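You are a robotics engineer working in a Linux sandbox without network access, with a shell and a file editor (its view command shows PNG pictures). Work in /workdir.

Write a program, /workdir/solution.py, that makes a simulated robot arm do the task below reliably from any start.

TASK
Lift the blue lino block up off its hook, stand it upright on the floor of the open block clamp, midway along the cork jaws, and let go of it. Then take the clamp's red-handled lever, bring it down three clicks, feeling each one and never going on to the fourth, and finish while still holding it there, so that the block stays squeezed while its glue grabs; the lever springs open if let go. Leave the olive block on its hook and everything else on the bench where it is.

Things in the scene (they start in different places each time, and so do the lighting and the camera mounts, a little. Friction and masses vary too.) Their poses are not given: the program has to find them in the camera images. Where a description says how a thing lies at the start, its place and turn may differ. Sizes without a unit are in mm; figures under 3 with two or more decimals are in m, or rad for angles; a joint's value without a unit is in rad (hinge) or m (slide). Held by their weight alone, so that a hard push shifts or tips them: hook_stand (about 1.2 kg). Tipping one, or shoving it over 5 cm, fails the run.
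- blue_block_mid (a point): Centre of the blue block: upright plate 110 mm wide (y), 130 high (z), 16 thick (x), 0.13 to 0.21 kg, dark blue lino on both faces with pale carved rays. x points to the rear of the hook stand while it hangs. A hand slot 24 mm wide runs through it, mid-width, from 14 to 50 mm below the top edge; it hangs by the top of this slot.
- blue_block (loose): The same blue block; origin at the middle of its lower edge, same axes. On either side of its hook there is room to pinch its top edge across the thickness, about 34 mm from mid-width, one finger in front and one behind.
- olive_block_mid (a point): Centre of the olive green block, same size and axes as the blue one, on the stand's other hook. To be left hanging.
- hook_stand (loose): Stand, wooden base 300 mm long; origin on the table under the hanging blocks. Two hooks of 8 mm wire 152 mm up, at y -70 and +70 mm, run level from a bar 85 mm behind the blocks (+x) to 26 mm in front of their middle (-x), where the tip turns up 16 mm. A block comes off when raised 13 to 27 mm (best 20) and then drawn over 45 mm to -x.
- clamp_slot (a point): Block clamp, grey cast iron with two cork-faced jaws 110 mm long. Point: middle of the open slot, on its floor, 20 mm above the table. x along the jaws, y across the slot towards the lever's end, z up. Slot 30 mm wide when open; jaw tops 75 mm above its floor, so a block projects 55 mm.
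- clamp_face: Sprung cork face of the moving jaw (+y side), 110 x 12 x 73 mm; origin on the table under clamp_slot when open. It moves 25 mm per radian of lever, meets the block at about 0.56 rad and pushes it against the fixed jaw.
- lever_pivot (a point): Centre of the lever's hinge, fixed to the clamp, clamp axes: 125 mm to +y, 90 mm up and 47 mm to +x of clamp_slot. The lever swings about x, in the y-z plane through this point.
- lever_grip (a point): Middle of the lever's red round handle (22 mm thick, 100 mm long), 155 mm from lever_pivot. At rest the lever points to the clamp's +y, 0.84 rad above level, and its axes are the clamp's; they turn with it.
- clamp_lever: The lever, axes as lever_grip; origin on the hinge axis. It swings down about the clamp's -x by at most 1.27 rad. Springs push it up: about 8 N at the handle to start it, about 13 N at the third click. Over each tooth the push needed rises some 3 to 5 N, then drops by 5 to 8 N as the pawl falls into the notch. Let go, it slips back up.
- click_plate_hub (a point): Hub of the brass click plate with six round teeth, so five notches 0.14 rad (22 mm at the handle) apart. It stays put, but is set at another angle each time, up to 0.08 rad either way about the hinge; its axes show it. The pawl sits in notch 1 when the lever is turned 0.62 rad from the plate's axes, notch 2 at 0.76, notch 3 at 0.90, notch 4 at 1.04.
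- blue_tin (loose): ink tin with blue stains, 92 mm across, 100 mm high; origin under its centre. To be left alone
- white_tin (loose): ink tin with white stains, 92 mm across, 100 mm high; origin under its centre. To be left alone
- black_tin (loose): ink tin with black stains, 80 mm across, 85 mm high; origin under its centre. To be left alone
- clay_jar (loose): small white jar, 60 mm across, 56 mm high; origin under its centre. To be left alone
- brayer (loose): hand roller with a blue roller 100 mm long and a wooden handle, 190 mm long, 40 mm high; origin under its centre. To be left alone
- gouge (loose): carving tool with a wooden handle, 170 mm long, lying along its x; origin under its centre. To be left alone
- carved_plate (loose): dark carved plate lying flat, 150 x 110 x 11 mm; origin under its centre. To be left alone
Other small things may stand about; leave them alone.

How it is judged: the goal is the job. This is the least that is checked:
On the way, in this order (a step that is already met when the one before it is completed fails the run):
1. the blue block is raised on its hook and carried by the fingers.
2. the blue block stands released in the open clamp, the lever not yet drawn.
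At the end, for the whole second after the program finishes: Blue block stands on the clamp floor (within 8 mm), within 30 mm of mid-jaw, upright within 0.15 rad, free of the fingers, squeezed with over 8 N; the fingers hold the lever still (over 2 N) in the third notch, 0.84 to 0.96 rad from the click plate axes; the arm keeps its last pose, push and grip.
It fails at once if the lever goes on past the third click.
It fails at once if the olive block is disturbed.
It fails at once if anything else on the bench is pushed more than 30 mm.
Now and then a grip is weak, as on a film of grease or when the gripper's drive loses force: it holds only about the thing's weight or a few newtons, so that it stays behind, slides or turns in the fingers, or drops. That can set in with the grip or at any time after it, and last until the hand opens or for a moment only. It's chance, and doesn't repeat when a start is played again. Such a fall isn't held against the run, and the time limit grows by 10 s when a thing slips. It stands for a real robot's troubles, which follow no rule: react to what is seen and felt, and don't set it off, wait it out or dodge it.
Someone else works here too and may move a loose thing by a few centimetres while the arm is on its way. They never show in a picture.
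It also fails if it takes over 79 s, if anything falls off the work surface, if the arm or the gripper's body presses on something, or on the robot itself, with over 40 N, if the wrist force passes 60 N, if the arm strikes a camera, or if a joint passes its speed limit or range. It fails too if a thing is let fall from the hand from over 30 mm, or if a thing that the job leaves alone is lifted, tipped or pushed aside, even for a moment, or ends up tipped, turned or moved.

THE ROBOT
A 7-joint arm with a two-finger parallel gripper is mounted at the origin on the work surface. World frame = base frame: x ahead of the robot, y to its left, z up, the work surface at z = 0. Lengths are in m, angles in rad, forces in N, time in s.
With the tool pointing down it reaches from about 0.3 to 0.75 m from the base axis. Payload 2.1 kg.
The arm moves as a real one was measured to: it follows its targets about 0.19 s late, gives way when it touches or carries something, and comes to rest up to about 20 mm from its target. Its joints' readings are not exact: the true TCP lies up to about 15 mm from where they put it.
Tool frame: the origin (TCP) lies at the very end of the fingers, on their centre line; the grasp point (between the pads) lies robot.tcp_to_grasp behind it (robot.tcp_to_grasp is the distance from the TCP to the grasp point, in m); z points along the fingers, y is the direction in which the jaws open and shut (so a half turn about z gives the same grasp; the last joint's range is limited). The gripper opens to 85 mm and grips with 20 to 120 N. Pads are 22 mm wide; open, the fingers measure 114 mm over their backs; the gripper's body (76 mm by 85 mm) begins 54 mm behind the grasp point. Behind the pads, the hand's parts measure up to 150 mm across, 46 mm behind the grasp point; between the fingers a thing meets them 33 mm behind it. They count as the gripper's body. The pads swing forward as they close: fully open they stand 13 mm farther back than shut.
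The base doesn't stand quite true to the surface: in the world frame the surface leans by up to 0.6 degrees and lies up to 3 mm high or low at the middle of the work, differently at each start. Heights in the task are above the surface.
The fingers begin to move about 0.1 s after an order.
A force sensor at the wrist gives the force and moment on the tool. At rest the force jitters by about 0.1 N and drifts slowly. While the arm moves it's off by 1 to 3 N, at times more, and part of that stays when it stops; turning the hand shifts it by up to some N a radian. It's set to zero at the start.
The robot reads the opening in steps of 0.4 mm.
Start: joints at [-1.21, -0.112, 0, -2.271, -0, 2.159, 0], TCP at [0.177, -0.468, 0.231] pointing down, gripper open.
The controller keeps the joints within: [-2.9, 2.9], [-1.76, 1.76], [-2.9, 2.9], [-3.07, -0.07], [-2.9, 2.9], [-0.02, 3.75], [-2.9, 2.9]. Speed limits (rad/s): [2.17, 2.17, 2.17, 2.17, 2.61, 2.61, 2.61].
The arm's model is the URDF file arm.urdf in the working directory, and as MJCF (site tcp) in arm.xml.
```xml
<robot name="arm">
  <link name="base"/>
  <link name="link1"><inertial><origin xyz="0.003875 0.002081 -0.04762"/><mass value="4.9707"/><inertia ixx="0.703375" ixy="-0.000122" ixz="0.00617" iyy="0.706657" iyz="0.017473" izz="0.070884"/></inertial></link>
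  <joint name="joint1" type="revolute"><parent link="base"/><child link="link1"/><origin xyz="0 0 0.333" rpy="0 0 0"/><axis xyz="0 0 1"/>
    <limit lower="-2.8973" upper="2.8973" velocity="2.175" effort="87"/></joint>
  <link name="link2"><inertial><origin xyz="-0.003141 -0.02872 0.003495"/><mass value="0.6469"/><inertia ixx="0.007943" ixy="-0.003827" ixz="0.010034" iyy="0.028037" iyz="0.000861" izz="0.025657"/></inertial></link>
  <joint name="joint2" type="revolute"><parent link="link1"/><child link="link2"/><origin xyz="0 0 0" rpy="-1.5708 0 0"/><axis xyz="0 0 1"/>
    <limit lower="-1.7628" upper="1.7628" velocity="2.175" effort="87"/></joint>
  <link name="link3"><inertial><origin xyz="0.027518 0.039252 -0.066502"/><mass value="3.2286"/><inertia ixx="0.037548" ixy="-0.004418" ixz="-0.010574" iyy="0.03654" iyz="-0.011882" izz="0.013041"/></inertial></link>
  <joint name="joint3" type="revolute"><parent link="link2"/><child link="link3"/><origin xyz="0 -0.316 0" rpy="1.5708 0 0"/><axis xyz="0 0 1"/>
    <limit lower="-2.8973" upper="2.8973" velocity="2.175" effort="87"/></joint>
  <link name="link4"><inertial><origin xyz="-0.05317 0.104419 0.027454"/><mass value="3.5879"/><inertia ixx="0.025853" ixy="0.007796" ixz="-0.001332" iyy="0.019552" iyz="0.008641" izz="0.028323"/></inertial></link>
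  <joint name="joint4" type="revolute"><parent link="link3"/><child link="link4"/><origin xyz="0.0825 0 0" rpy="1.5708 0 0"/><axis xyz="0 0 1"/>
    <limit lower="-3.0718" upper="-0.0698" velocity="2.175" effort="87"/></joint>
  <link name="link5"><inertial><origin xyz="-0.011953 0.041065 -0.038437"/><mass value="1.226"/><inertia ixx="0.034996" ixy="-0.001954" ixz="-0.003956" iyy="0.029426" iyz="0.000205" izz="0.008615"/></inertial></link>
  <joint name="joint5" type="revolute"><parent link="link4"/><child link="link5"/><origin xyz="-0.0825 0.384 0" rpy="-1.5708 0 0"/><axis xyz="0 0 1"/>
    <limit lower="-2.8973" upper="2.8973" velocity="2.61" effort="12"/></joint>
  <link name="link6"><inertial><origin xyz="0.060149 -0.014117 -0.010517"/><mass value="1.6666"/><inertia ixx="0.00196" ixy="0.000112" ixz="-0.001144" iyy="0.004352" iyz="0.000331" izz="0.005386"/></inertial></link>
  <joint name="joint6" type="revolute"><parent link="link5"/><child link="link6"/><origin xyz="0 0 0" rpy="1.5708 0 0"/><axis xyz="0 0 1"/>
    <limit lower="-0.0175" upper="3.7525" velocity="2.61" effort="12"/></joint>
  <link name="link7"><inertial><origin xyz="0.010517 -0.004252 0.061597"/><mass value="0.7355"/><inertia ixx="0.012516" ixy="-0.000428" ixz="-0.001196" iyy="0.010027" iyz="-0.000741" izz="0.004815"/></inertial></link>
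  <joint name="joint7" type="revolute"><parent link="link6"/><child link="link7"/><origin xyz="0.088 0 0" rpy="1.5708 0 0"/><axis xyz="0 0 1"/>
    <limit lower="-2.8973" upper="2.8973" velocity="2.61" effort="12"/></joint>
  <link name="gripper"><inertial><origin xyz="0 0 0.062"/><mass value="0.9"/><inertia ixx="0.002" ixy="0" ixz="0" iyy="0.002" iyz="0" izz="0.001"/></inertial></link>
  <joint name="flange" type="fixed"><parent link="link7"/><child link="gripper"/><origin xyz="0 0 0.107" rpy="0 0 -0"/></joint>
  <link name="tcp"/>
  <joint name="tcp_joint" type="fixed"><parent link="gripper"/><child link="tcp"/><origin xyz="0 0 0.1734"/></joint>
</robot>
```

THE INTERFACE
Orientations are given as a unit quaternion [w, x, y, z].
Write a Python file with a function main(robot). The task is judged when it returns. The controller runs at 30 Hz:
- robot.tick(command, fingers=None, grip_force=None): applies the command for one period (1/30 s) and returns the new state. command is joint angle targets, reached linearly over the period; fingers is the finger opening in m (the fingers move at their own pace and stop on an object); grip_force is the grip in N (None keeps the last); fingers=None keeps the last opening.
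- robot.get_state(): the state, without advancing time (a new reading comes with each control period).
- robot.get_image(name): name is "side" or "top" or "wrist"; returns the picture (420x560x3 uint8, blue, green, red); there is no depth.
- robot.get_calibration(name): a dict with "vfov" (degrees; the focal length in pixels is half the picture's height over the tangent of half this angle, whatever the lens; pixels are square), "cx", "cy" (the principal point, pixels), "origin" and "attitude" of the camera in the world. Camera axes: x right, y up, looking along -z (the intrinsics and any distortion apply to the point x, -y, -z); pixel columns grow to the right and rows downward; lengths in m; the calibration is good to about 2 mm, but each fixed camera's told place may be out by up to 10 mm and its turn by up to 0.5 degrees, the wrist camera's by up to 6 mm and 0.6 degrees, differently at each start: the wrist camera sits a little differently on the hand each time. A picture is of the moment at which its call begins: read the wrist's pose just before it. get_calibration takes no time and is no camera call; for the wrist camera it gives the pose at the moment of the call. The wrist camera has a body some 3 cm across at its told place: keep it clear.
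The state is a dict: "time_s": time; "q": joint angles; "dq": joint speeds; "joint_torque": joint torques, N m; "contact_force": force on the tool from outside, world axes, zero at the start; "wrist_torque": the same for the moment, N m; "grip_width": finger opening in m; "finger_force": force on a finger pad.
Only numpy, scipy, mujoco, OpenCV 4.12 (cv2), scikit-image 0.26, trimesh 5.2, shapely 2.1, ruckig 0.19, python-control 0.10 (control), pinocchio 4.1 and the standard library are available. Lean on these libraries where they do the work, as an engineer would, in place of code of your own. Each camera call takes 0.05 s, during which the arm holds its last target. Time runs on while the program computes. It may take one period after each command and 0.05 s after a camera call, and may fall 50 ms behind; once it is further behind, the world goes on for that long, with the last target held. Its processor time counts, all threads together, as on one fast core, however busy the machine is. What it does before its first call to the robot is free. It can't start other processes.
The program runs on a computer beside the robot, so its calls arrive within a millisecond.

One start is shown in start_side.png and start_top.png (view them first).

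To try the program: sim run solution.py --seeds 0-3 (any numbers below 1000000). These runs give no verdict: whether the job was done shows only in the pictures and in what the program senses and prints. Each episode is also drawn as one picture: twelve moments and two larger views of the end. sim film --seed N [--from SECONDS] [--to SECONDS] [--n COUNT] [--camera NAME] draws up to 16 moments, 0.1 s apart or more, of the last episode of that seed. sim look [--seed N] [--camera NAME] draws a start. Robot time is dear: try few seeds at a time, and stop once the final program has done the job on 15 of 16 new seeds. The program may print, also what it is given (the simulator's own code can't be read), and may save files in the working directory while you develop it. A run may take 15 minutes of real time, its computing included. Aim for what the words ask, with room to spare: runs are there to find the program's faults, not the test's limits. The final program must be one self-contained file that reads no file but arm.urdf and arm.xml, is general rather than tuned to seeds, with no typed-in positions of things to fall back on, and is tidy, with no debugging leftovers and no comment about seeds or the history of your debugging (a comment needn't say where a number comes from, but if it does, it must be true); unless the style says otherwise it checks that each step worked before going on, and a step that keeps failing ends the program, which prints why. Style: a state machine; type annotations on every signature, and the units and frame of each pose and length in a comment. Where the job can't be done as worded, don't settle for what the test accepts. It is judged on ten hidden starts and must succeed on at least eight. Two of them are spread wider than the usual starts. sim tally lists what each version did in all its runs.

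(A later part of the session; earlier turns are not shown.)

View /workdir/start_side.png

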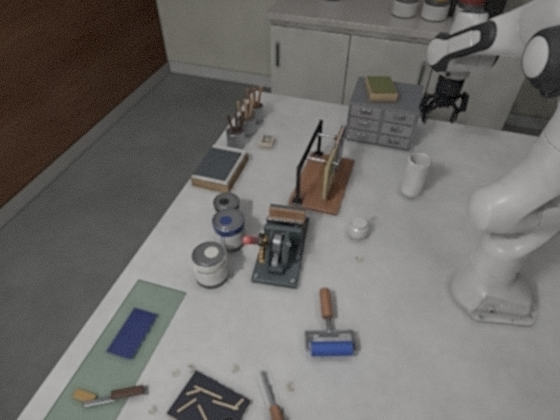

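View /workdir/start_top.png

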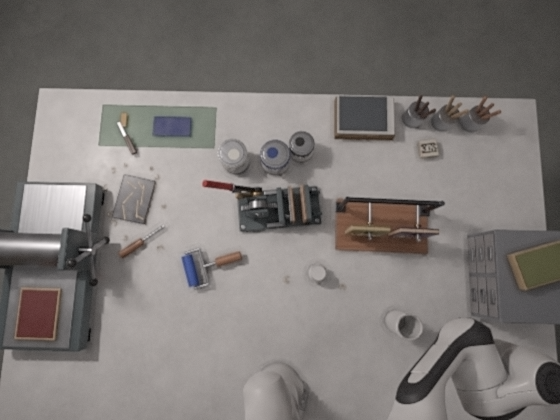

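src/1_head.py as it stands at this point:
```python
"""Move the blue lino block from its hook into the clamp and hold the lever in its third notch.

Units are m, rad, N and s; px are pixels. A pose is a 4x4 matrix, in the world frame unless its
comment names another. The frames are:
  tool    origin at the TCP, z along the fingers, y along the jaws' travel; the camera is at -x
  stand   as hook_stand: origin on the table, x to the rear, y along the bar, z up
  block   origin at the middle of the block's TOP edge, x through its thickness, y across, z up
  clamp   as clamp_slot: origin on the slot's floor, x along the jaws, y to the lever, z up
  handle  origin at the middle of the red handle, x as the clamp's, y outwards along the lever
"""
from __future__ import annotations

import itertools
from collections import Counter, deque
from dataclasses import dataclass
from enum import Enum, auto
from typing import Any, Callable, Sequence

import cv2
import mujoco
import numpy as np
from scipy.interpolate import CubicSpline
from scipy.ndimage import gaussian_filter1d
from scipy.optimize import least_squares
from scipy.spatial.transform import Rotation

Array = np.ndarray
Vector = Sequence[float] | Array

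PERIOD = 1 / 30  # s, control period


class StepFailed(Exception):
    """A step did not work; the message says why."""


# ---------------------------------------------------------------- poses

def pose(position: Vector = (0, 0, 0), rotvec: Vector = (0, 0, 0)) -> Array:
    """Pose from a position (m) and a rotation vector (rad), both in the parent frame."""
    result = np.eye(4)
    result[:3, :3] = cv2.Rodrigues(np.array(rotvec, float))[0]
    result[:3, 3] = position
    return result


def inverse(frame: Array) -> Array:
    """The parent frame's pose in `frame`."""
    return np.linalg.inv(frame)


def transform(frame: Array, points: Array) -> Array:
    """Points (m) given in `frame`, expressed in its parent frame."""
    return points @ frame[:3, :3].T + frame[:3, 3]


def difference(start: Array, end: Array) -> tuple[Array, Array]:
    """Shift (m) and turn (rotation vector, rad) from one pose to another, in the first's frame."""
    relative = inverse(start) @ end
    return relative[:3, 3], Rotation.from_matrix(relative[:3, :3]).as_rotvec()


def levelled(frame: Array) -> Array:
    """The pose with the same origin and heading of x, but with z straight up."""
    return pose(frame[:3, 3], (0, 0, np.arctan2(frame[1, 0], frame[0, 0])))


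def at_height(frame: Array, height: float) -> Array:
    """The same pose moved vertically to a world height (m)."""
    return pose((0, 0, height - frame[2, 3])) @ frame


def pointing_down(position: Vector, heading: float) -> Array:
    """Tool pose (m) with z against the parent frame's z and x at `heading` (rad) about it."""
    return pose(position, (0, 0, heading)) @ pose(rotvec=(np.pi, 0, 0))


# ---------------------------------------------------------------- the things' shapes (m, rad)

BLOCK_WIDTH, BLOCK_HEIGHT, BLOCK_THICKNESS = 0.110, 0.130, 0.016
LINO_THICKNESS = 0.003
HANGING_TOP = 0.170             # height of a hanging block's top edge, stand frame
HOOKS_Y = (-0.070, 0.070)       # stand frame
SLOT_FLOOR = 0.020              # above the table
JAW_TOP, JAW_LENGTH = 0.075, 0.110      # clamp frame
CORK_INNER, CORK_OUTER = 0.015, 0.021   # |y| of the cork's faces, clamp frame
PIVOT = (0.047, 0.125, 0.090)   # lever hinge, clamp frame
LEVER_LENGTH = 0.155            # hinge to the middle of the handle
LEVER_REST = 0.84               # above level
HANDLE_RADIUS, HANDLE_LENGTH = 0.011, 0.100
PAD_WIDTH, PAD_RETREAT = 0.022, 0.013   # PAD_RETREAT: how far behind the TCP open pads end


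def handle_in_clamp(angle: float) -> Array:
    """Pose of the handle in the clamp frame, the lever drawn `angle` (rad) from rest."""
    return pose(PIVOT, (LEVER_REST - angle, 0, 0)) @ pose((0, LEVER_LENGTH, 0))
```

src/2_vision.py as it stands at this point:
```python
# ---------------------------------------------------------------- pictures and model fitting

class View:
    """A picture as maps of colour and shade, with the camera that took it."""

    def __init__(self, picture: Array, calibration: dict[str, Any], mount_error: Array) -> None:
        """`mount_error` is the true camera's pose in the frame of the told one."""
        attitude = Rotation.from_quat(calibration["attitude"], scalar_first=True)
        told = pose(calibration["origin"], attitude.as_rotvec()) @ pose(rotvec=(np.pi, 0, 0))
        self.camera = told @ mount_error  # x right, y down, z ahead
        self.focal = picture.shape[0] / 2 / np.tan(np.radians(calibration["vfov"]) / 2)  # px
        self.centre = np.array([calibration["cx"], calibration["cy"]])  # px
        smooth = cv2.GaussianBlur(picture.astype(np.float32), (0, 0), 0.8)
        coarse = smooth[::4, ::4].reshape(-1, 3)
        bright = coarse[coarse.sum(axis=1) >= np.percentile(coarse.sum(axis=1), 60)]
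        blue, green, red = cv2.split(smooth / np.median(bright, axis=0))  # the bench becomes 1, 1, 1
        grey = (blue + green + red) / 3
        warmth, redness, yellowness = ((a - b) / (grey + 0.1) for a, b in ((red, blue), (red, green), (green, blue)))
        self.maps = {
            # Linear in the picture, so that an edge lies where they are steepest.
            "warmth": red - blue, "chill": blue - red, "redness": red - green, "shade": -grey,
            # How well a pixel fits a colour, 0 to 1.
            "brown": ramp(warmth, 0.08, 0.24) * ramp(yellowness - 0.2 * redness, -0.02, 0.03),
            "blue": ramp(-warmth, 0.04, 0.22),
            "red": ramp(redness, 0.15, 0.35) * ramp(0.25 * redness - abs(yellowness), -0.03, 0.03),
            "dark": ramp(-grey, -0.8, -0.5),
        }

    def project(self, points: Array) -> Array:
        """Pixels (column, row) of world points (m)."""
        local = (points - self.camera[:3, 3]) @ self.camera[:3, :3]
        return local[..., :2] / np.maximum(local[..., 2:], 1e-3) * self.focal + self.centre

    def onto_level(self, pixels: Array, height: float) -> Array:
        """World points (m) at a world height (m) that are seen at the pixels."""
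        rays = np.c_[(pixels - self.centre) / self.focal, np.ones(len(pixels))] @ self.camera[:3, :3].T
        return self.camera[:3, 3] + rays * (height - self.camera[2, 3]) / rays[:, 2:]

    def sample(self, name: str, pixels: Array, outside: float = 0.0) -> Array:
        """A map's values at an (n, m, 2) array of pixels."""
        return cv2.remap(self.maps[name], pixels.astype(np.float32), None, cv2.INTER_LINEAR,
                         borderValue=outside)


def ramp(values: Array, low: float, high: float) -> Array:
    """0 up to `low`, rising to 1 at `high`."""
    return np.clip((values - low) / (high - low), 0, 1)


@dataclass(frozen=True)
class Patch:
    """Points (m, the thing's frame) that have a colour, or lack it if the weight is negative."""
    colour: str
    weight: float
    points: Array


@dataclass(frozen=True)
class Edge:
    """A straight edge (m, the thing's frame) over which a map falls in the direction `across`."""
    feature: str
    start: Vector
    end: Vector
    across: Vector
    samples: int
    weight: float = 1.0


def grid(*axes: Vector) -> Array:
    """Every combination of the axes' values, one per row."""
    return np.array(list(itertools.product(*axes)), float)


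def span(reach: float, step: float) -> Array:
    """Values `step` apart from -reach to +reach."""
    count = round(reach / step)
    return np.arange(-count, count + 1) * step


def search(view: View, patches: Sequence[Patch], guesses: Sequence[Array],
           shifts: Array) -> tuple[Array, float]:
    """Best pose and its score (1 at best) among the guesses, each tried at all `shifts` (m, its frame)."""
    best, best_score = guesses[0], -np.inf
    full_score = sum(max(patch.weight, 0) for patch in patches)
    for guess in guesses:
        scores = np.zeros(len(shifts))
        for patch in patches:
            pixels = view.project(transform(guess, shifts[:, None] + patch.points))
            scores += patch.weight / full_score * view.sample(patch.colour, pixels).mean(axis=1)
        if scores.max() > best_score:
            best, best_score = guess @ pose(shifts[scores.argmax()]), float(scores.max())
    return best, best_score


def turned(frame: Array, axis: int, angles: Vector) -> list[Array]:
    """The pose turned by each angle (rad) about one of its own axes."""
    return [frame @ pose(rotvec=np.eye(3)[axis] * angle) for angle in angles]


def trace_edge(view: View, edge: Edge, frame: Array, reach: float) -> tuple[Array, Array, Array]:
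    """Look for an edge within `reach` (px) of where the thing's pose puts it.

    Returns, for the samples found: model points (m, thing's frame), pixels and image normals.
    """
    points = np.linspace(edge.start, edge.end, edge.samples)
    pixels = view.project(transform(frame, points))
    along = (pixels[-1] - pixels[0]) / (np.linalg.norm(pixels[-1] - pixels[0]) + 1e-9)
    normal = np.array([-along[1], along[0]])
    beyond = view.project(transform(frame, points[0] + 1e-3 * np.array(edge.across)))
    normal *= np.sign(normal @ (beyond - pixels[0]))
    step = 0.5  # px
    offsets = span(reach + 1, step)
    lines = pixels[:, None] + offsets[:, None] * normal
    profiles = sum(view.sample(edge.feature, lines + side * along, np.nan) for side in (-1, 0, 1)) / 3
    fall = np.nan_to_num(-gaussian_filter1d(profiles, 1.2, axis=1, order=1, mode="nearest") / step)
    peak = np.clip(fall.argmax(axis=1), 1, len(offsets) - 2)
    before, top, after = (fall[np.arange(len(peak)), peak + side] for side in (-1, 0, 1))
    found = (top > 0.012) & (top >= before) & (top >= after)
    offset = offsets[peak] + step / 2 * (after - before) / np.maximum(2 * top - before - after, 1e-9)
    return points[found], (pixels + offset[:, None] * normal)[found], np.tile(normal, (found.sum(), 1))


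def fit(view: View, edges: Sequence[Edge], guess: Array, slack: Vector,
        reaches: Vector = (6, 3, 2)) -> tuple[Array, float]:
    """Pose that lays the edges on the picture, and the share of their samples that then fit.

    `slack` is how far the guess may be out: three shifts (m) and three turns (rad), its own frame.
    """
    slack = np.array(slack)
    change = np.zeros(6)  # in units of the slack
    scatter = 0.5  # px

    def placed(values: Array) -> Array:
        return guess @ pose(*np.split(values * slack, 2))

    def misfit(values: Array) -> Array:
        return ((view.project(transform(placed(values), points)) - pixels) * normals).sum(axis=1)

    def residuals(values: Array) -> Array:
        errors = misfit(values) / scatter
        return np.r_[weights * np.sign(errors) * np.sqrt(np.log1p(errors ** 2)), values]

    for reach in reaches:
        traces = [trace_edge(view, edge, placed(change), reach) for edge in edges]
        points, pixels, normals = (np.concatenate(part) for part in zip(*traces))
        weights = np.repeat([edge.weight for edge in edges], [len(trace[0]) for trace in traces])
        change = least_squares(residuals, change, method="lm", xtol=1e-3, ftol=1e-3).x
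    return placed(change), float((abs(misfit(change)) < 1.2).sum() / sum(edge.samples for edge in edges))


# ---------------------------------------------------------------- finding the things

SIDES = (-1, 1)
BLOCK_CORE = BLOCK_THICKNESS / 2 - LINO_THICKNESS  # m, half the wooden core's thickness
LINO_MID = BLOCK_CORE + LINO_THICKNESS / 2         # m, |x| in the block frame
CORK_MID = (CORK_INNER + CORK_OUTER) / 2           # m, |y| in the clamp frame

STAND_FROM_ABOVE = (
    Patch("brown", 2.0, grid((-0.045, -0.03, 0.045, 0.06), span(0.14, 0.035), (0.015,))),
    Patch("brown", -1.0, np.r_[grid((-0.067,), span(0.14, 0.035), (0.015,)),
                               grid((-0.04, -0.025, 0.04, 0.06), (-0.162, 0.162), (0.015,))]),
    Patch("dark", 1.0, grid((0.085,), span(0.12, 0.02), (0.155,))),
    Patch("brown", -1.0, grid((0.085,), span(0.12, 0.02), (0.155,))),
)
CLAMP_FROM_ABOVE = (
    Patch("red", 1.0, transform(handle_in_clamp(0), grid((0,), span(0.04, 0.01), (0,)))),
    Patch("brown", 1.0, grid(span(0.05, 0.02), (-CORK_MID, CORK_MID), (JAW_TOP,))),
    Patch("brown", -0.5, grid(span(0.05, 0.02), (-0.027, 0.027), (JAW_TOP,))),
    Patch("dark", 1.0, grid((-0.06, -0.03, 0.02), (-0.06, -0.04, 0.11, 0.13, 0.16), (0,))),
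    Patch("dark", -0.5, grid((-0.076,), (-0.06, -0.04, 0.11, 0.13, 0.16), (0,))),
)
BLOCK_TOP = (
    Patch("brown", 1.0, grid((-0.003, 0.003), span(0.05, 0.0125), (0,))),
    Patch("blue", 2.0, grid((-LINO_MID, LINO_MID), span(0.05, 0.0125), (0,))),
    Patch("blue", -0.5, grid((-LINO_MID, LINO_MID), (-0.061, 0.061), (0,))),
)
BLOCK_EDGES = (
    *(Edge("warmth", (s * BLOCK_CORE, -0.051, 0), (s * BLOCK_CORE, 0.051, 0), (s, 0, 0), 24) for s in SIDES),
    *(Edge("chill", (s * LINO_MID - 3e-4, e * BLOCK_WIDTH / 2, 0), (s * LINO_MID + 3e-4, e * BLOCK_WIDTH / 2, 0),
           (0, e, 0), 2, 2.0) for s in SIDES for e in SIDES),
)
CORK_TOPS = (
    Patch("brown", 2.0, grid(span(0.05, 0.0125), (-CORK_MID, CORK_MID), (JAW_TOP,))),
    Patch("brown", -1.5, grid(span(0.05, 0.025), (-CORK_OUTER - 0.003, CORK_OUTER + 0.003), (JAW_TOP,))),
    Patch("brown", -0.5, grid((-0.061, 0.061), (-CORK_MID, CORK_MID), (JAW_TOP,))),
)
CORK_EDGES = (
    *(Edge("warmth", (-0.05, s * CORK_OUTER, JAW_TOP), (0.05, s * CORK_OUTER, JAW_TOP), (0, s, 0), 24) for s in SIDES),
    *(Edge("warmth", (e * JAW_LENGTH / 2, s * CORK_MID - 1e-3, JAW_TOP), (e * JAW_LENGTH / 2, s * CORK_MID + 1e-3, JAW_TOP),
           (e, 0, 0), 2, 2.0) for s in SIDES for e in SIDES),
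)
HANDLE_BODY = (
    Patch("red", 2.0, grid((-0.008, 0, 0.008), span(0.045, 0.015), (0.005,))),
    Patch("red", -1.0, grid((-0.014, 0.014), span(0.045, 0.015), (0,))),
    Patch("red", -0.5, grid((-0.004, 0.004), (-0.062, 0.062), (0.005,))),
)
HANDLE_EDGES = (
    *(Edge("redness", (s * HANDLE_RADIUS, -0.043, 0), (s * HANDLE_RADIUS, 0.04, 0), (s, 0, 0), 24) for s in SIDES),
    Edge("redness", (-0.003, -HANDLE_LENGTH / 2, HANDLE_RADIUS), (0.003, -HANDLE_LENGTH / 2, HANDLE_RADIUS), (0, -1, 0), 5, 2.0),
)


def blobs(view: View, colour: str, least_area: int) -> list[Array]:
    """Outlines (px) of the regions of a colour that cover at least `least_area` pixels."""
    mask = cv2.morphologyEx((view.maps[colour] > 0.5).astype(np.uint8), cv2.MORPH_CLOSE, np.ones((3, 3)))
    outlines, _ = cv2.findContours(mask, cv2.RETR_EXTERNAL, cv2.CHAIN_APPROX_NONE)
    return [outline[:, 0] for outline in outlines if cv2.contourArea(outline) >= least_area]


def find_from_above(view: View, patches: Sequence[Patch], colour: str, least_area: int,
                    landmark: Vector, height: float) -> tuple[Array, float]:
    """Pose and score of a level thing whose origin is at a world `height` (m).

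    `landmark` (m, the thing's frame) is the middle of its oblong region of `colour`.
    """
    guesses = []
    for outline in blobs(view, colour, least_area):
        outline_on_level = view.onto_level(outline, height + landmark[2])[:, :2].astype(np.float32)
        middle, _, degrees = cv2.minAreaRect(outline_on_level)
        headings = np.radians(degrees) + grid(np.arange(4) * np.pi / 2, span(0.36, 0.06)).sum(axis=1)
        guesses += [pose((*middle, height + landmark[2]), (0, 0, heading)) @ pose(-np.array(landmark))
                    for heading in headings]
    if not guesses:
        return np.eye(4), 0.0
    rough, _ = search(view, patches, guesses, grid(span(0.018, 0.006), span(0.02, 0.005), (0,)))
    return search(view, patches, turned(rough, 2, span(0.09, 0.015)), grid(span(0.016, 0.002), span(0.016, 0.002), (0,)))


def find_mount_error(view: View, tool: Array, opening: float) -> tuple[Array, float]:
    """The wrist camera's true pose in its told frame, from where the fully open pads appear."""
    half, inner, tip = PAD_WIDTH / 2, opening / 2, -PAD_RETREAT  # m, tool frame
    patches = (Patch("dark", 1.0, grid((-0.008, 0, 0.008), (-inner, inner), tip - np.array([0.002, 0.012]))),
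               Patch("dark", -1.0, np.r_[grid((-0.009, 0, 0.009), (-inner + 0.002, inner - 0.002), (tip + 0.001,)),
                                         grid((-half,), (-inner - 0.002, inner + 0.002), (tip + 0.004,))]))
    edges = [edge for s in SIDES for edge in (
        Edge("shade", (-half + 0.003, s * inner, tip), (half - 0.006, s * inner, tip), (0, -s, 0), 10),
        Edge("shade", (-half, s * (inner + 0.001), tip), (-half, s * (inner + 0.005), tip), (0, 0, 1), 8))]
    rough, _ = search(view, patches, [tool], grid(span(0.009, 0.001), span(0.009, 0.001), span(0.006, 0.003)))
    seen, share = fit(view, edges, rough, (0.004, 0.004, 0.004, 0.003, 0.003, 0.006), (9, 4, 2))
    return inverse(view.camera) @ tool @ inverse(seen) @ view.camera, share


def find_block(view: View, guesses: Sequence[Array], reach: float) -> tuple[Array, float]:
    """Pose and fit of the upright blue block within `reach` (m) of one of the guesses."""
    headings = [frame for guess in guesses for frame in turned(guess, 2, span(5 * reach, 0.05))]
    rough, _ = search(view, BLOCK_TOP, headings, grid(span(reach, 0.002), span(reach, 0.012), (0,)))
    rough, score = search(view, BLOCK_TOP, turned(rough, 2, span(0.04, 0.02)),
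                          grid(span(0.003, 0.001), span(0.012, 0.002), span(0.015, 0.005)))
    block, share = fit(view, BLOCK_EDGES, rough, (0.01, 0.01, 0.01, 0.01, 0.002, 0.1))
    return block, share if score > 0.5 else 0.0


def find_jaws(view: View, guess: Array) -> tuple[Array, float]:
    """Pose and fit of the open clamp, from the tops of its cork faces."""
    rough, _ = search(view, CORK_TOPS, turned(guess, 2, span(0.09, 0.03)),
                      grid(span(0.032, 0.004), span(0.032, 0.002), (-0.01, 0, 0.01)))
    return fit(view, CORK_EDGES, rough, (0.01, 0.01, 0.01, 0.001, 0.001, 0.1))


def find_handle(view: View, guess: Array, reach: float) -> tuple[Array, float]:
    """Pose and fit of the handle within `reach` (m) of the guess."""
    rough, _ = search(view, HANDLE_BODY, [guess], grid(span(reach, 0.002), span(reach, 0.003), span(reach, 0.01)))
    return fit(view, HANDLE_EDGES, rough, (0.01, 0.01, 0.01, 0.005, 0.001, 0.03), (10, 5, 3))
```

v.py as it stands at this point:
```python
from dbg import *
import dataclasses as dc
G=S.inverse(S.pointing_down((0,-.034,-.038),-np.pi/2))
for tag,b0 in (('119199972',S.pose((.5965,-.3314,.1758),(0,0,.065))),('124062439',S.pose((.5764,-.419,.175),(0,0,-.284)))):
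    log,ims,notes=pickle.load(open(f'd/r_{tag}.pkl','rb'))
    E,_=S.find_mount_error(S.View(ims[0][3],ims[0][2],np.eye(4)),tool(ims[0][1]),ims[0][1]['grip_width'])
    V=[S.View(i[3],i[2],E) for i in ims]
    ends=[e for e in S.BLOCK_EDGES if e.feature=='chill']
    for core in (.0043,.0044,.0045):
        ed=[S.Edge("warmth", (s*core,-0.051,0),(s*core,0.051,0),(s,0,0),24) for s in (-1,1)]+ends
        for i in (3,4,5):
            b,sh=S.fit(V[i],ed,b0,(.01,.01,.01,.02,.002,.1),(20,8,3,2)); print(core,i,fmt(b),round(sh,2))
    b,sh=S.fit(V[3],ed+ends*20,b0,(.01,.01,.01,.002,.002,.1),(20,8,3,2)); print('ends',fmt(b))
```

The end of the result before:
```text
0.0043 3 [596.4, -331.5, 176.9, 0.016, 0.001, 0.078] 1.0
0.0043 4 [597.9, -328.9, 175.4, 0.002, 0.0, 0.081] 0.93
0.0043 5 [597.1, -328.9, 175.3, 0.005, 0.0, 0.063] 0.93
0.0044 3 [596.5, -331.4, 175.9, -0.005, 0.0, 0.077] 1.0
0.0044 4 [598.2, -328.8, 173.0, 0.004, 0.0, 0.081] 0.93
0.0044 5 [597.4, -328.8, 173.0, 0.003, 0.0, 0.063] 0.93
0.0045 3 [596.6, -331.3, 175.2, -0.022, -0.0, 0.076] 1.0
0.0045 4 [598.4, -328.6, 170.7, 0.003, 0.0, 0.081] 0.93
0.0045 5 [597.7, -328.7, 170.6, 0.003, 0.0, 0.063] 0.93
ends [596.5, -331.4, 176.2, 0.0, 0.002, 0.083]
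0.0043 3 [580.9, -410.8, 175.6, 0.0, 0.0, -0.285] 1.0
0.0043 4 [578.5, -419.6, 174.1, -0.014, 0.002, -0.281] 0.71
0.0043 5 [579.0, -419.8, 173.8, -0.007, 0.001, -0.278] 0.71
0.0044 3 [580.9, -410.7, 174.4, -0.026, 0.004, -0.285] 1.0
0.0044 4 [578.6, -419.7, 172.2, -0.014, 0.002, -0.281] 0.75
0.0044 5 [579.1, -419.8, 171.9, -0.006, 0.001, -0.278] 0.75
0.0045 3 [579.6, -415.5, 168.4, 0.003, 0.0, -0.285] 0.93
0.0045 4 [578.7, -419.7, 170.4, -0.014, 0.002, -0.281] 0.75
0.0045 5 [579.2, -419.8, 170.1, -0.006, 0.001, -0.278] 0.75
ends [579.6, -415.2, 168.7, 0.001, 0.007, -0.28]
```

```bash
cd /workdir; python - <<'E'
s=open('src/1_head.py').read()
s=s.replace("LINO_THICKNESS = 0.003\n","LINO_THICKNESS = 0.0037\n").replace("HANDLE_RADIUS, HANDLE_LENGTH = 0.011, 0.100","HANDLE_RADIUS, HANDLE_LENGTH = 0.0104, 0.100  # of its red part, as it shows in a picture")
open('src/1_head.py','w').write(s)
s=open('src/2_vision.py').read()
s=s.replace('''    return placed(change), float((abs(misfit(change)) < 1.2).sum() / sum(edge.samples for edge in edges))''',
'''    shares = np.repeat([1 / edge.samples for edge in edges], counts) / len(edges)
    return placed(change), float(shares[abs(misfit(change)) < 1.3].sum())''')
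s=s.replace('''        weights = np.repeat([edge.weight for edge in edges], [len(trace[0]) for trace in traces])''','''        counts = [len(trace[0]) for trace in traces]
        weights = np.repeat([edge.weight for edge in edges], counts)''')
s=s.replace("and the share of their samples that then fit.","and the mean share of an edge that then fits.")
a=s.index("BLOCK_TOP = ("); b=s.index("CORK_TOPS = (")
s=s[:a]+'''

def block_top(far: float) -> tuple[Patch, ...]:
    """The stripes along the block's top, from its +y end to y = `far` (m, block frame)."""
    along = np.linspace(far + 0.003, BLOCK_WIDTH / 2 - 0.003, 9)
    return (Patch("brown", 1.0, grid((-0.003, 0.003), along, (0,))),
            Patch("blue", 2.0, grid((-LINO_MID + 0.001, -LINO_MID - 0.001, LINO_MID - 0.001, LINO_MID + 0.001), along, (0,))),
            Patch("blue", -0.5, grid((-LINO_MID, LINO_MID), (-BLOCK_WIDTH / 2 - 0.005, BLOCK_WIDTH / 2 + 0.005), (0,))))


def block_edges(far: float, ends: Sequence[int]) -> tuple[Edge, ...]:
    """The core's borders from the +y end to y = `far` (m, block frame), and the lino's `ends` (signs of y)."""
    half = BLOCK_WIDTH / 2
    return (*(Edge("warmth", (s * BLOCK_CORE, far + 0.004, 0), (s * BLOCK_CORE, half - 0.004, 0), (s, 0, 0), 24)
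              for s in SIDES),
            *(Edge("chill", (s * LINO_MID - 5e-4, e * half, 0), (s * LINO_MID + 5e-4, e * half, 0), (0, e, 0), 2, 3.0)
              for s in SIDES for e in ends))


BLOCK_TOP, BLOCK_EDGES = block_top(-BLOCK_WIDTH / 2), block_edges(-BLOCK_WIDTH / 2, SIDES)
HELD_TOP, HELD_EDGES = block_top(-0.025), block_edges(-0.025, (1,))  # what shows between the fingers
'''+s[b:]
a=s.index("def find_block("); b=s.index("def find_jaws")
s=s[:a]+'''def spot_block(view: View, guesses: Sequence[Array], reach: float) -> tuple[Array, float]:
    """Rough pose and score of the upright blue block within `reach` (m) of one of the guesses."""
    headings = [frame for guess in guesses for frame in turned(guess, 2, span(5 * reach, 0.05))]
    rough, _ = search(view, BLOCK_TOP, headings, grid(span(reach, 0.002), span(reach, 0.01), (0,)))
    return search(view, BLOCK_TOP, turned(rough, 2, span(0.04, 0.02)),
                  grid(span(0.003, 0.001), span(0.012, 0.002), span(0.012, 0.004)))


def find_block(view: View, guess: Array, reach: float) -> tuple[Array, float]:
    """Pose and fit of the upright blue block within `reach` (m) of the guess."""
    rough, score = spot_block(view, [guess], reach)
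    block, share = fit(view, BLOCK_EDGES, rough, (0.01, 0.01, 0.01, 0.01, 0.002, 0.1), (8, 4, 2))
    return block, share if score > 0.4 else 0.0


def find_held_block(view: View, guess: Array) -> tuple[Array, float]:
    """Pose and fit of the block between the fingers; it may have slid and turned from the guess."""
    slack = (0.003, 0.01, 0.01, 0.1, 0.002, 0.02)
    best = fit(view, HELD_EDGES, guess, slack, (10, 4, 2))
    for tilts in ((-0.1, 0, 0.1), (-0.2, -0.3, -0.4), (-0.5, -0.6, -0.7, -0.8), (0.2, 0.35, 0.5)):
        if best[1] > 0.85:
            break
        rough, _ = search(view, HELD_TOP, turned(guess, 0, tilts),
                          grid(span(0.002, 0.001), span(0.033, 0.003), np.arange(-0.06, 0.02, 0.005)))
        best = max(best, fit(view, HELD_EDGES, rough, slack, (12, 6, 3, 2)), key=lambda result: result[1])
    return best


'''+s[b:]
s=s.replace("(e, 0, 0), 2, 2.0)","(e, 0, 0), 2, 3.0)")
open('src/2_vision.py','w').write(s)
E
cat > src/4_task.py <<'E'
# ---------------------------------------------------------------- feeling the clicks

NOTCH_PITCH = 0.14          # rad
FIRST_CREST = (0.37, 0.64)  # rad from rest: where the push can peak on the first tooth
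CREST_TO_NOTCH = 0.115      # rad from that peak to the bottom of the notch that follows
CLICKS_WANTED = 3


class ClickCounter:
    """Counts the teeth by the push: it rises on each one and drops as the pawl falls."""

    RISE, DROP = 1.9, 1.9  # N

    def __init__(self) -> None:
        self.recent: deque[float] = deque(maxlen=4)  # N
        self.crests: list[float] = []   # rad, lever angle at the peak before each click
        self.low = np.inf               # N, least push since the last click
        self.peak = (-np.inf, 0.0)      # N and rad, greatest push since that least one

    def feel(self, angle: float, push: float) -> bool:
        """Take a lever angle (rad) and push (N); True if the pawl has just fallen."""
        self.recent.append(push)
        push = float(np.mean(self.recent))
        if self.peak[0] - self.low > self.RISE and self.peak[0] - push > self.DROP:
            self.crests.append(self.peak[1])
            self.low, self.peak = push, (push, angle)
            return True
        if push < self.low:
            self.low, self.peak = push, (push, angle)
        self.peak = max(self.peak, (push, angle))
        return False

    def next_crest(self) -> tuple[float, float]:
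        """Least and greatest lever angle (rad) at which the next peak can come."""
        if not self.crests:
            return FIRST_CREST
        return self.crests[-1] + NOTCH_PITCH - 0.035, self.crests[-1] + NOTCH_PITCH + 0.035


# ---------------------------------------------------------------- the job

BLOCK_GRIP = pointing_down((0, -0.033, -0.038), -np.pi / 2)  # tool in the block frame, pinching it
BLOCK_VIEW = pointing_down((0, -0.042, 0.050), -np.pi / 2)   # tool in the block frame, seeing its top
BLOCK_IN_CLAMP = pose((0, 0, BLOCK_HEIGHT), (0, 0, np.pi / 2))  # block in the clamp frame, stood right
HOOK_LIFT, HOOK_DRAW = 0.020, 0.062  # m, up and to the stand's front
TRAVEL_HEIGHT = 0.295                # m, of the TCP; a carried block then clears the stand
OPEN = 0.070                         # m, finger opening on the way to a grip
BLOCK_GRIP_FORCE, LEVER_GRIP_FORCE = 70.0, 100.0  # N
MOST_TRIES = 5                       # entries into any one state


class State(Enum):
    SURVEY = auto()
    SPOT_BLOCK = auto()
    GRIP_BLOCK = auto()
    UNHOOK = auto()
    CARRY = auto()
    LOWER = auto()
    RELEASE = auto()
    CHECK_BLOCK = auto()
    RECOVER_BLOCK = auto()
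    GRIP_LEVER = auto()
    DRAW_LEVER = auto()
    RETURN_LEVER = auto()
    DONE = auto()


class Job:
    """The state machine: each state is a method that returns the next state."""

    def __init__(self, robot: Any) -> None:
        self.arm = Arm(robot)
        self.lever_grip = pointing_down((0, 0, -robot.tcp_to_grasp), np.pi / 2)  # tool in the handle frame
        self.stand = np.eye(4)   # pose
        self.clamp = np.eye(4)   # pose
        self.block = np.eye(4)   # pose, as last seen at rest
        self.held = inverse(BLOCK_GRIP)  # block in the tool frame
        self.hinge = np.eye(4)   # clamp pose as the hand on the lever has it
        self.handle_depth = 0.0  # m, z of the gripped handle in the tool frame
        self.drawn = 0.0         # rad, the hand's reference along the lever's arc
        self.on_hook = True

    def run(self) -> None:
        """Go through the states until the job is done or a step keeps failing."""
        state, entries = State.SURVEY, Counter()
        while state is not State.DONE:
            entries[state] += 1
            if entries[state] > MOST_TRIES:
                raise StepFailed(f"{state.name} did not work in {MOST_TRIES} tries")
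            self.say(state.name)
            state = getattr(self, state.name.lower())()
        self.say("done: holding the lever in its third notch")

    def say(self, text: str) -> None:
        """Print a line with the time."""
        print(f"{self.arm.state['time_s']:5.1f} s  {text}")

    def setback(self, reason: str, state: State) -> State:
        """Say why a step did not work, and hand on the state that deals with it."""
        self.say(f"  {reason}")
        return state

    def rise(self, height: float) -> None:
        """Take the TCP straight up to at least a world height (m)."""
        if self.arm.target[2, 3] < height - 0.002:
            self.arm.travel(at_height(self.arm.target, height))

    def look_from(self, tool: Array, tolerance: float = 0.004) -> View:
        """A wrist picture from a tool pose, reached to within `tolerance` (m)."""
        self.arm.travel(tool, 0.3)
        self.arm.settle(tolerance, 0.5)
        return self.arm.look()[0]

    # ---- the block

    def survey(self) -> State:
        """Calibrate the wrist camera on the pads; find the stand and the clamp from above."""
        arm = self.arm
        arm.mount_error = np.eye(4)
        view, tool = arm.look()
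        arm.mount_error, pads = find_mount_error(view, tool, arm.state["grip_width"])
        view, _ = arm.look("top")
        self.stand, stand = find_from_above(view, STAND_FROM_ABOVE, "brown", 600, (0.025, 0, 0.015), 0.0)
        self.clamp, clamp = find_from_above(view, CLAMP_FROM_ABOVE, "red", 50, handle_in_clamp(0)[:3, 3], SLOT_FLOOR)
        if min(pads, stand, clamp) < 0.5:
            return self.setback(f"poor match: pads {pads:.2f}, stand {stand:.2f}, clamp {clamp:.2f}", State.SURVEY)
        return State.SPOT_BLOCK

    def spot_block(self) -> State:
        """See from over the stand which hook the blue block is on."""
        self.arm.opening = OPEN
        self.rise(TRAVEL_HEIGHT)
        view = self.look_from(self.stand @ pointing_down((0, 0.02, 0.33), -np.pi / 2), 0.006)
        hooks = [self.stand @ pose((0, y, HANGING_TOP)) for y in HOOKS_Y]
        self.block, score = spot_block(view, hooks, 0.06)
        if score < 0.35:
            return self.setback("the blue block is not seen on a hook", State.SPOT_BLOCK)
        return State.GRIP_BLOCK

    def sight_block(self) -> bool:
        """Measure the resting block from right over it; False if it is not there."""
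        for _ in range(3):
            guess = levelled(self.block)
            block, share = find_block(self.look_from(guess @ BLOCK_VIEW), guess, 0.05)
            if share < 0.3:
                return False
            self.block = block
            if share > 0.75 and np.linalg.norm(difference(guess, block)[0][:2]) < 0.012:
                return True
        return False

    def grip_block(self) -> State:
        """Pinch the block's top edge, where it hangs or stands."""
        arm = self.arm
        arm.opening = OPEN
        if not self.sight_block():
            return self.setback("the block is not where it was", State.SPOT_BLOCK if self.on_hook else State.RECOVER_BLOCK)
        grip = levelled(self.block) @ BLOCK_GRIP
        above = grip @ pose((0, 0, -0.075))
        arm.travel(above)
        clear = arm.move(grip, 0.08, 5.0)
        arm.settle()
        view, tool = arm.look()
        block, share = find_held_block(view, self.block)
        shift, turn = difference(tool @ inverse(BLOCK_GRIP), block)
        if not clear or share < 0.7 or abs(shift).max() > 0.006 or abs(turn[2]) > 0.06:
            arm.travel(above)
            return self.setback("the block is not squarely between the fingers", State.GRIP_BLOCK)
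        arm.fingers(0.0, BLOCK_GRIP_FORCE)
        self.held = inverse(arm.tool) @ block
        if self.watch_block() is None:
            self.let_go()
            return self.setback("the fingers missed the block", State.GRIP_BLOCK)
        return State.UNHOOK if self.on_hook else State.LOWER

    def watch_block(self) -> float | None:
        """Measure the block in the hand anew: how far (m) a corner has moved, or None if it is gone."""
        if abs(self.arm.state["grip_width"] - BLOCK_THICKNESS) > 0.005:
            return None
        view, tool = self.arm.look()
        block, share = find_held_block(view, tool @ self.held)
        if share < 0.4:
            return None
        before, self.held = self.held, inverse(tool) @ block
        corners = grid((0,), (-BLOCK_WIDTH / 2, BLOCK_WIDTH / 2), (0,))
        return float(np.linalg.norm(transform(self.held, corners) - transform(before, corners), axis=1).max())

    def let_go(self) -> None:
        """Open the fingers and lift them clear of the block."""
        self.arm.fingers(0.05)
        self.arm.travel(pose((0, 0, 0.07)) @ self.arm.target, 0.12)

    def unhook(self) -> State:
        """Raise the block on its hook and draw it off; put it back if it slips or catches."""
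        arm = self.arm
        start, front = arm.target, -levelled(self.block)[:3, 0]
        raised = pose((0, 0, HOOK_LIFT)) @ start
        free = arm.move(raised, 0.03, 8.0)
        arm.settle(0.0015)
        slip = self.watch_block()
        if free and slip is not None and slip < 0.004:
            free = arm.move(pose(HOOK_DRAW * front) @ raised, 0.05, 4.0)
            if free or (arm.tool - start)[:3, 3] @ front > 0.042:
                self.on_hook = False
                arm.travel(pose(HOOK_DRAW * front) @ raised)
                return State.CARRY
            arm.move(raised, 0.05, 8.0)
        arm.move(start, 0.04, 5.0)
        self.let_go()
        return self.setback("the block slipped or caught on its hook", State.GRIP_BLOCK)

    def carry(self) -> State:
        """Take the block over to the clamp and measure the jaws, looking past its side."""
        arm = self.arm
        self.rise(TRAVEL_HEIGHT)
        for place in ((0.045, 0.065, TRAVEL_HEIGHT - SLOT_FLOOR), (0.058, 0.055, 0.0)):
            if self.watch_block() is None:
                return self.setback("the block has left the fingers", State.RECOVER_BLOCK)
            lowest = self.held[2, 3] + BLOCK_HEIGHT * -self.held[2, 2] + BLOCK_WIDTH / 2 * abs(self.held[2, 1])
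            height = max(place[2], JAW_TOP + 0.035 + lowest)  # m, clamp frame
            clamp, share = find_jaws(self.look_from(self.clamp @ pointing_down((*place[:2], height), 0)), self.clamp)
            if share < 0.55:
                return self.setback("the jaws are not seen", State.CARRY)
            self.clamp = levelled(clamp)
        return State.LOWER

    def lowest_corner(self) -> tuple[Array, float]:
        """The held block's lower corner (m, block frame) and its tilt (rad about its x), the hand level."""
        tilt = float(difference(inverse(BLOCK_GRIP), self.held)[1][0])
        return np.array([0, -np.copysign(BLOCK_WIDTH / 2, tilt), -BLOCK_HEIGHT]), tilt

    def over_slot(self, height: float, roll: float = 0.0) -> Array:
        """Tool pose with the held block's lower corner `height` (m) over its place on the slot's floor.

        The hand is level, but for a `roll` (rad) about that corner.
        """
        corner, tilt = self.lowest_corner()
        block = BLOCK_IN_CLAMP @ pose(corner + (0, 0, height), (tilt + roll, 0, 0)) @ pose(-corner)
        return self.clamp @ block @ inverse(self.held)

    def height_over_floor(self) -> float:
        """Of the held block's lower corner (m)."""
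        return float(transform(inverse(self.clamp) @ self.arm.tool @ self.held, self.lowest_corner()[0])[2])

    def lower(self) -> State:
        """Let the block down between the jaws until it is felt to touch the floor."""
        arm = self.arm
        for height, speed in ((JAW_TOP + 0.015, 0.15), (0.010, 0.07)):
            if self.watch_block() is None:
                return self.setback("the block has left the fingers", State.RECOVER_BLOCK)
            if height > JAW_TOP and self.height_over_floor() < JAW_TOP - 0.02:
                continue
            free = arm.move(self.over_slot(height), speed, 6.0)
            arm.settle(0.002, 0.6 if height > JAW_TOP and free else 0.1)
            if not free and self.watch_block() is not None and self.height_over_floor() > 0.02:
                return self.setback("the block met something above the floor", State.CARRY)
        slip = self.watch_block()
        if slip is None:
            return self.setback("the block has left the fingers", State.RECOVER_BLOCK)
        if slip > 0.008 and self.height_over_floor() > 0.004:
            return self.setback("the block has moved in the fingers", State.LOWER)
        trim = arm.trim.copy()
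        arm.move(pose((0, 0, -0.008 - self.height_over_floor())) @ arm.target, 0.014, 3.0)
        arm.trim = trim
        arm.give_in()
        return State.RELEASE

    def release(self) -> State:
        """Roll a block that has turned in the fingers upright on its corner, and let go."""
        arm = self.arm
        corner, tilt = self.lowest_corner()
        if abs(tilt) > 0.06:
            roll = pose(corner, (-np.clip(tilt, -0.4, 0.4), 0, 0)) @ pose(-corner)
            arm.move(arm.target @ self.held @ roll @ inverse(self.held), 0.04, 10.0)
        self.let_go()
        self.block = self.clamp @ BLOCK_IN_CLAMP
        return State.CHECK_BLOCK

    def check_block(self) -> State:
        """See that the block stands on the floor, midway along the jaws."""
        self.arm.opening = OPEN
        if not self.sight_block():
            return self.setback("the block is not seen standing in the clamp", State.RECOVER_BLOCK)
        shift, _ = difference(self.clamp @ BLOCK_IN_CLAMP, self.block)
        self.say(f"  block {1e3 * shift[1]:.0f} mm from mid-jaw, its top {1e3 * shift[2]:.0f} mm from due height")
        if abs(shift[0]) > 0.02 or abs(shift[1]) > 0.012 or abs(shift[2]) > 0.007:
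            return self.setback("the block does not stand right", State.GRIP_BLOCK)
        return State.GRIP_LEVER

    def recover_block(self) -> State:
        raise StepFailed("lost")

    # ---- the lever

    def grip_lever(self) -> State:
        """Take the handle between the pads, the hand square to the lever."""
        arm = self.arm
        arm.opening = OPEN
        handle = self.clamp @ handle_in_clamp(0)
        standoff = self.lever_grip @ pose((0, 0, -0.065))
        seen, share = find_handle(self.look_from(handle @ standoff), handle, 0.02)
        if share < 0.5:
            return self.setback("the handle is not seen", State.GRIP_LEVER)
        handle = handle @ pose(difference(handle, seen)[0])
        clear = arm.move(handle @ self.lever_grip, 0.08, 6.0)
        arm.settle()
        if clear:
            arm.fingers(0.0, LEVER_GRIP_FORCE)
            arm.give_in()
            depth = self.watch_handle()
            if depth is not None and abs(depth - self.lever_grip[2, 3]) < 0.008:
                self.handle_depth = depth
                self.hinge = arm.tool @ inverse(handle_in_clamp(0) @ self.lever_grip)
                return State.DRAW_LEVER
            arm.fingers(OPEN)
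        arm.travel(handle @ standoff)
        return self.setback("the handle is not between the pads", State.GRIP_LEVER)

    def watch_handle(self) -> float | None:
        """The gripped handle's z in the tool frame (m), or None if it is not in the fingers."""
        if abs(self.arm.state["grip_width"] - 2 * HANDLE_RADIUS) > 0.005:
            return None
        view, tool = self.arm.look()
        handle, share = find_held_handle(view, tool @ inverse(self.lever_grip))
        self.say(f"  handle {(inverse(tool) @ handle)[:3, 3].round(4)} {share:.2f}")
        return float((inverse(tool) @ handle)[2, 3]) if share > 0.3 else None

    def lever_angle(self) -> float:
        """How far (rad) the hand has gone round the hinge from the lever's rest."""
        grasp = (inverse(self.hinge) @ self.arm.tool @ inverse(self.lever_grip))[:3, 3] - PIVOT
        return LEVER_REST - float(np.arctan2(grasp[2], grasp[1]))

    def swing(self, speed: float, bearing: float = 1.0) -> float:
        """Go round the hinge at `speed` (rad/s) for one period, taking the share `bearing` of the springs' push.

        Returns the push (N, up to an offset): the mean of what the wrist sensor reads and of
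        what the arm's own give shows.
        """
        self.drawn += speed * PERIOD
        handle = self.hinge @ handle_in_clamp(self.drawn)
        springs = bearing * (7.0 + 5.5 * self.drawn)  # N
        joints = self.arm.solve(handle @ self.lever_grip, self.arm.wanted[-1])
        self.arm.step(joints, -springs * handle[:3, 2], stiff=False)
        give = LEVER_LENGTH * (self.drawn - 2.5 * PERIOD * speed - self.lever_angle())  # m
        return float(self.arm.force(1) @ handle[:3, 2] + 800.0 * give) / 2

    def swing_to(self, angle: float, duration: float, bearing: tuple[float, float]) -> None:
        """Go round to an angle (rad) in a time (s), the share of the springs' push borne changing as given."""
        start = self.drawn
        for phase in np.linspace(0, 1, round(duration / PERIOD) + 1)[1:]:
            goal = start + (angle - start) * (1 - np.cos(np.pi * phase)) / 2
            self.swing((goal - self.drawn) / PERIOD, float(np.interp(phase, (0, 0.3, 0.7, 1), (bearing[0], 1, 1, bearing[1]))))

    def handle_slipped(self) -> bool:
        """Whether the handle has left its place between the pads."""
        depth = self.watch_handle()
        return depth is None or abs(depth - self.handle_depth) > 0.006

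    def draw_lever(self) -> State:
        """Bring the lever down, count three clicks and stop in the notch."""
        self.drawn = 0.0
        self.swing_to(0.28, 1.3, (0, 1))
        if self.handle_slipped():
            return self.setback("the handle slipped in the fingers", State.RETURN_LEVER)
        clicks, speed = ClickCounter(), 0.0
        while len(clicks.crests) < CLICKS_WANTED:
            speed = min(speed + 0.4 * PERIOD, 0.12)  # rad/s
            push, angle = self.swing(speed), self.lever_angle()
            earliest, latest = clicks.next_crest()
            if angle > FIRST_CREST[0] - 0.04 and clicks.feel(angle, push):
                self.say(f"  click {len(clicks.crests)}, over the tooth at {clicks.crests[-1]:.3f} rad")
                if self.handle_slipped():
                    return self.setback("the handle slipped in the fingers", State.RETURN_LEVER)
                if not earliest < clicks.crests[-1] < latest:
                    return self.setback("that click came out of step", State.RETURN_LEVER)
            elif angle > latest + 0.08 or self.drawn > angle + 0.13:
                return self.setback("the next click did not come", State.RETURN_LEVER)
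        notch = clicks.crests[-1] + CREST_TO_NOTCH
        for _ in range(round(1.5 / PERIOD)):
            wanted = np.clip(2.5 * (notch - 0.005 - self.lever_angle()), 0, 0.12) * (self.drawn < notch + 0.025)
            speed += np.clip(wanted - speed, -0.5 * PERIOD, 0.5 * PERIOD)
            self.swing(speed)
        for _ in range(round(0.4 / PERIOD)):
            self.swing(0.0)
        self.say(f"  resting {self.lever_angle() - notch:.3f} rad from the notch")
        if self.handle_slipped() or abs(self.lever_angle() - notch) > 0.035:
            return self.setback("the lever is not held in the notch", State.RETURN_LEVER)
        return State.DONE

    def return_lever(self) -> State:
        """Let the lever up to its rest and open the hand, for a fresh grip."""
        depth = self.watch_handle()
        slip = 0.0 if depth is None else max(self.handle_depth - depth, 0.0)  # m
        rest = min(slip / LEVER_LENGTH, self.drawn)
        self.swing_to(rest, 0.8 + 2.0 * (self.drawn - rest), (1, 0))
        self.arm.give_in()
        self.arm.fingers(OPEN)
        self.arm.travel(self.arm.target @ pose((0, 0, -0.06)), 0.12)
        return State.GRIP_LEVER


def main(robot: Any) -> None:
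    """Do the job, or print why it was given up."""
    try:
        Job(robot).run()
    except StepFailed as failure:
        print(f"gave up: {failure}")
E
python - <<'E'
s=open('/workdir/src/2_vision.py').read()
s+='''def find_held_handle(view: View, guess: Array) -> tuple[Array, float]:
    """Pose and fit of the handle between the fingers; it may have slid from the guess."""
    rough, _ = search(view, HANDLE_BODY, [guess], grid(span(0.003, 0.001), span(0.012, 0.003), np.arange(-0.015, 0.031, 0.003)))
    return fit(view, HANDLE_EDGES, rough, (0.003, 0.01, 0.01, 0.005, 0.001, 0.02), (10, 5, 3))


'''
open('/workdir/src/2_vision.py','w').write(s)
E
cat > build.sh <<'E'
cd /workdir; cat src/[1-9]*.py > solution.py; cat solution.py rec.py > dev.py
E
cat >> rec.py <<'E'
def _wrap(name):
    f=globals()[name]
    def g(*a):
        r=f(*a); T=r[0]
        REC.notes.append((REC.last['time_s'],name,len(REC.ims)-1,T,r[1],a[0].camera)); return r
    globals()[name]=g
for _n in ('find_from_above','find_mount_error','spot_block','find_block','find_held_block','find_jaws','find_handle','find_held_handle'): _wrap(_n)
_f=ClickCounter.feel
def _feel(s,a,p): REC.notes.append((REC.last['time_s'],'feel',a,p)); return _f(s,a,p)
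ClickCounter.feel=_feel
E
sh build.sh; sim run dev.py --seeds 2-5
```

```text
seed 2: ran (15.65 s, 0.08 s of it while the program computed)
  peaks (forces smoothed over 0.04 s; joint_speed as a share of its limit): {'wrist_N': 2.61, 'joint_speed': 0.45}
  printed:
      0.0 s  SURVEY
      0.1 s  SPOT_BLOCK
      3.0 s  GRIP_BLOCK
      4.0 s    the block is not where it was
      4.0 s  SPOT_BLOCK
      5.5 s  GRIP_BLOCK
      6.5 s    the block is not where it was
      6.5 s  SPOT_BLOCK
      8.0 s  GRIP_BLOCK
      9.0 s    the block is not where it was
      9.0 s  SPOT_BLOCK
     10.6 s  GRIP_BLOCK
     11.7 s    the block is not where it was
     11.7 s  SPOT_BLOCK
     13.2 s  GRIP_BLOCK
     14.3 s    the block is not where it was
    gave up: SPOT_BLOCK did not work in 5 tries
    tag 385825340
seed 3: ran (34.64 s, 0.06 s of it while the program computed)
  peaks (forces smoothed over 0.04 s; joint_speed as a share of its limit): {'wrist_N': 16.96, 'joint_speed': 0.45}
  printed:
      0.0 s  SURVEY
      0.1 s  SPOT_BLOCK
      2.4 s  GRIP_BLOCK
      6.0 s  UNHOOK
      8.4 s  CARRY
     14.4 s  LOWER
     17.6 s  RELEASE
     18.6 s  CHECK_BLOCK
     19.0 s    block -3 mm from mid-jaw, its top 1 mm from due height
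     19.0 s  GRIP_LEVER
     24.3 s    handle [ 0.0023 -0.0002 -0.0183] 0.71
     24.3 s  DRAW_LEVER
     25.7 s    handle [ 0.0034 -0.0006 -0.0151] 0.85
     28.9 s    click 1, over the tooth at 0.539 rad
     28.9 s    handle [ 0.0038 -0.0004 -0.0144] 0.85
     30.1 s    click 2, over the tooth at 0.668 rad
     30.1 s    handle [ 0.0038 -0.0004 -0.0135] 0.85
     31.3 s    click 3, over the tooth at 0.799 rad
     31.3 s    handle [ 0.0037 -0.0004 -0.0133] 0.81
     33.3 s    resting -0.020 rad from the notch
     33.3 s    handle [ 0.004  -0.0004 -0.0137] 0.82
     33.3 s  done: holding the lever in its third notch
    tag 403574458
seed 4: ran (32.45 s)
  peaks (forces smoothed over 0.04 s; joint_speed as a share of its limit): {'wrist_N': 16.18, 'joint_speed': 0.45}
  printed:
      0.0 s  SURVEY
      0.1 s  SPOT_BLOCK
      3.0 s  GRIP_BLOCK
      6.5 s  UNHOOK
      8.9 s  CARRY
     13.2 s  LOWER
     16.2 s  RELEASE
     17.2 s  CHECK_BLOCK
     17.6 s    block -3 mm from mid-jaw, its top 0 mm from due height
     17.6 s  GRIP_LEVER
     22.9 s    handle [ 0.0028 -0.0003 -0.0145] 0.77
     22.9 s  DRAW_LEVER
     24.3 s    handle [ 0.0034 -0.0004 -0.0126] 0.65
     26.6 s    click 1, over the tooth at 0.446 rad
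     26.6 s    handle [ 0.0044 -0.0003 -0.0103] 0.76
     27.9 s    click 2, over the tooth at 0.577 rad
     27.9 s    handle [ 0.0049 -0.0004 -0.0087] 0.81
     29.1 s    click 3, over the tooth at 0.705 rad
     29.1 s    handle [ 0.0046 -0.0003 -0.0089] 0.81
     31.1 s    resting -0.014 rad from the notch
     31.1 s    handle [ 0.005  -0.0004 -0.0086] 0.79
     31.1 s  done: holding the lever in its third notch
    tag 402591470
seed 5: ran (67.8 s)
  peaks (forces smoothed over 0.04 s; joint_speed as a share of its limit): {'wrist_N': 15.3, 'joint_speed': 0.45}
  printed:
      0.0 s  SURVEY
      0.1 s  SPOT_BLOCK
      2.6 s  GRIP_BLOCK
      6.1 s  UNHOOK
      8.5 s  CARRY
     12.1 s  LOWER
     15.4 s  RELEASE
     16.5 s  CHECK_BLOCK
     16.9 s    block -4 mm from mid-jaw, its top -0 mm from due height
     16.9 s  GRIP_LEVER
     21.6 s    handle [ 0.0029 -0.0006 -0.0126] 0.72
     21.6 s  DRAW_LEVER
     22.9 s    handle [ 0.0039 -0.0008 -0.0103] 0.70
     25.9 s    click 1, over the tooth at 0.512 rad
     25.9 s    handle [ 0.0061 -0.0007 -0.0028] 0.67
     25.9 s    the handle slipped in the fingers
     25.9 s  RETURN_LEVER
     25.9 s    handle [ 0.0061 -0.0007 -0.0029] 0.64
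     29.1 s  GRIP_LEVER
     30.9 s    handle [ 0.0024 -0.0006 -0.0135] 0.75
     30.9 s  DRAW_LEVER
     32.3 s    handle [ 0.0035 -0.0008 -0.011 ] 0.64
     35.2 s    click 1, over the tooth at 0.514 rad
     35.2 s    handle [ 0.0051 -0.0006 -0.0048] 0.64
     35.2 s    the handle slipped in the fingers
     35.2 s  RETURN_LEVER
     35.2 s    handle [ 0.0054 -0.0006 -0.004 ] 0.67
     38.4 s  GRIP_LEVER
     40.2 s    handle [ 0.0023 -0.0006 -0.0134] 0.71
     40.2 s  DRAW_LEVER
     41.6 s    handle [ 0.0033 -0.0008 -0.0107] 0.70
     44.5 s    click 1, over the tooth at 0.516 rad
     44.5 s    handle [ 0.0054 -0.0006 -0.0035] 0.66
     44.5 s    the handle slipped in the fingers
     44.5 s  RETURN_LEVER
     44.5 s    handle [ 0.0051 -0.0005 -0.0048] 0.66
     47.7 s  GRIP_LEVER
     49.5 s    handle [ 0.0021 -0.0005 -0.0137] 0.70
     49.5 s  DRAW_LEVER
     50.9 s    handle [ 0.0034 -0.0007 -0.011 ] 0.62
     53.9 s    click 1, over the tooth at 0.513 rad
     53.9 s    handle [ 0.0052 -0.0006 -0.0044] 0.70
     53.9 s    the handle slipped in the fingers
     53.9 s  RETURN_LEVER
     53.9 s    handle [ 0.0054 -0.0006 -0.0036] 0.67
     57.1 s  GRIP_LEVER
     58.9 s    handle [ 0.0023 -0.0006 -0.013 ] 0.71
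     58.9 s  DRAW_LEVER
     60.3 s    handle [ 0.0035 -0.0008 -0.0102] 0.64
     63.2 s    click 1, over the tooth at 0.514 rad
     63.2 s    handle [ 0.0052 -0.0006 -0.0036] 0.70
     63.2 s    the handle slipped in the fingers
     63.2 s  RETURN_LEVER
     63.3 s    handle [ 0.005  -0.0005 -0.0045] 0.70
    gave up: GRIP_LEVER did not work in 5 tries
    tag 436662071
seed 2 drawn, picture: /workdir/pics/film_15_2.png
seed 3 drawn, picture: /workdir/pics/film_15_3.png
seed 4 drawn, picture: /workdir/pics/film_15_4.png
seed 5 drawn, picture: /workdir/pics/film_15_5.png
4 run
```

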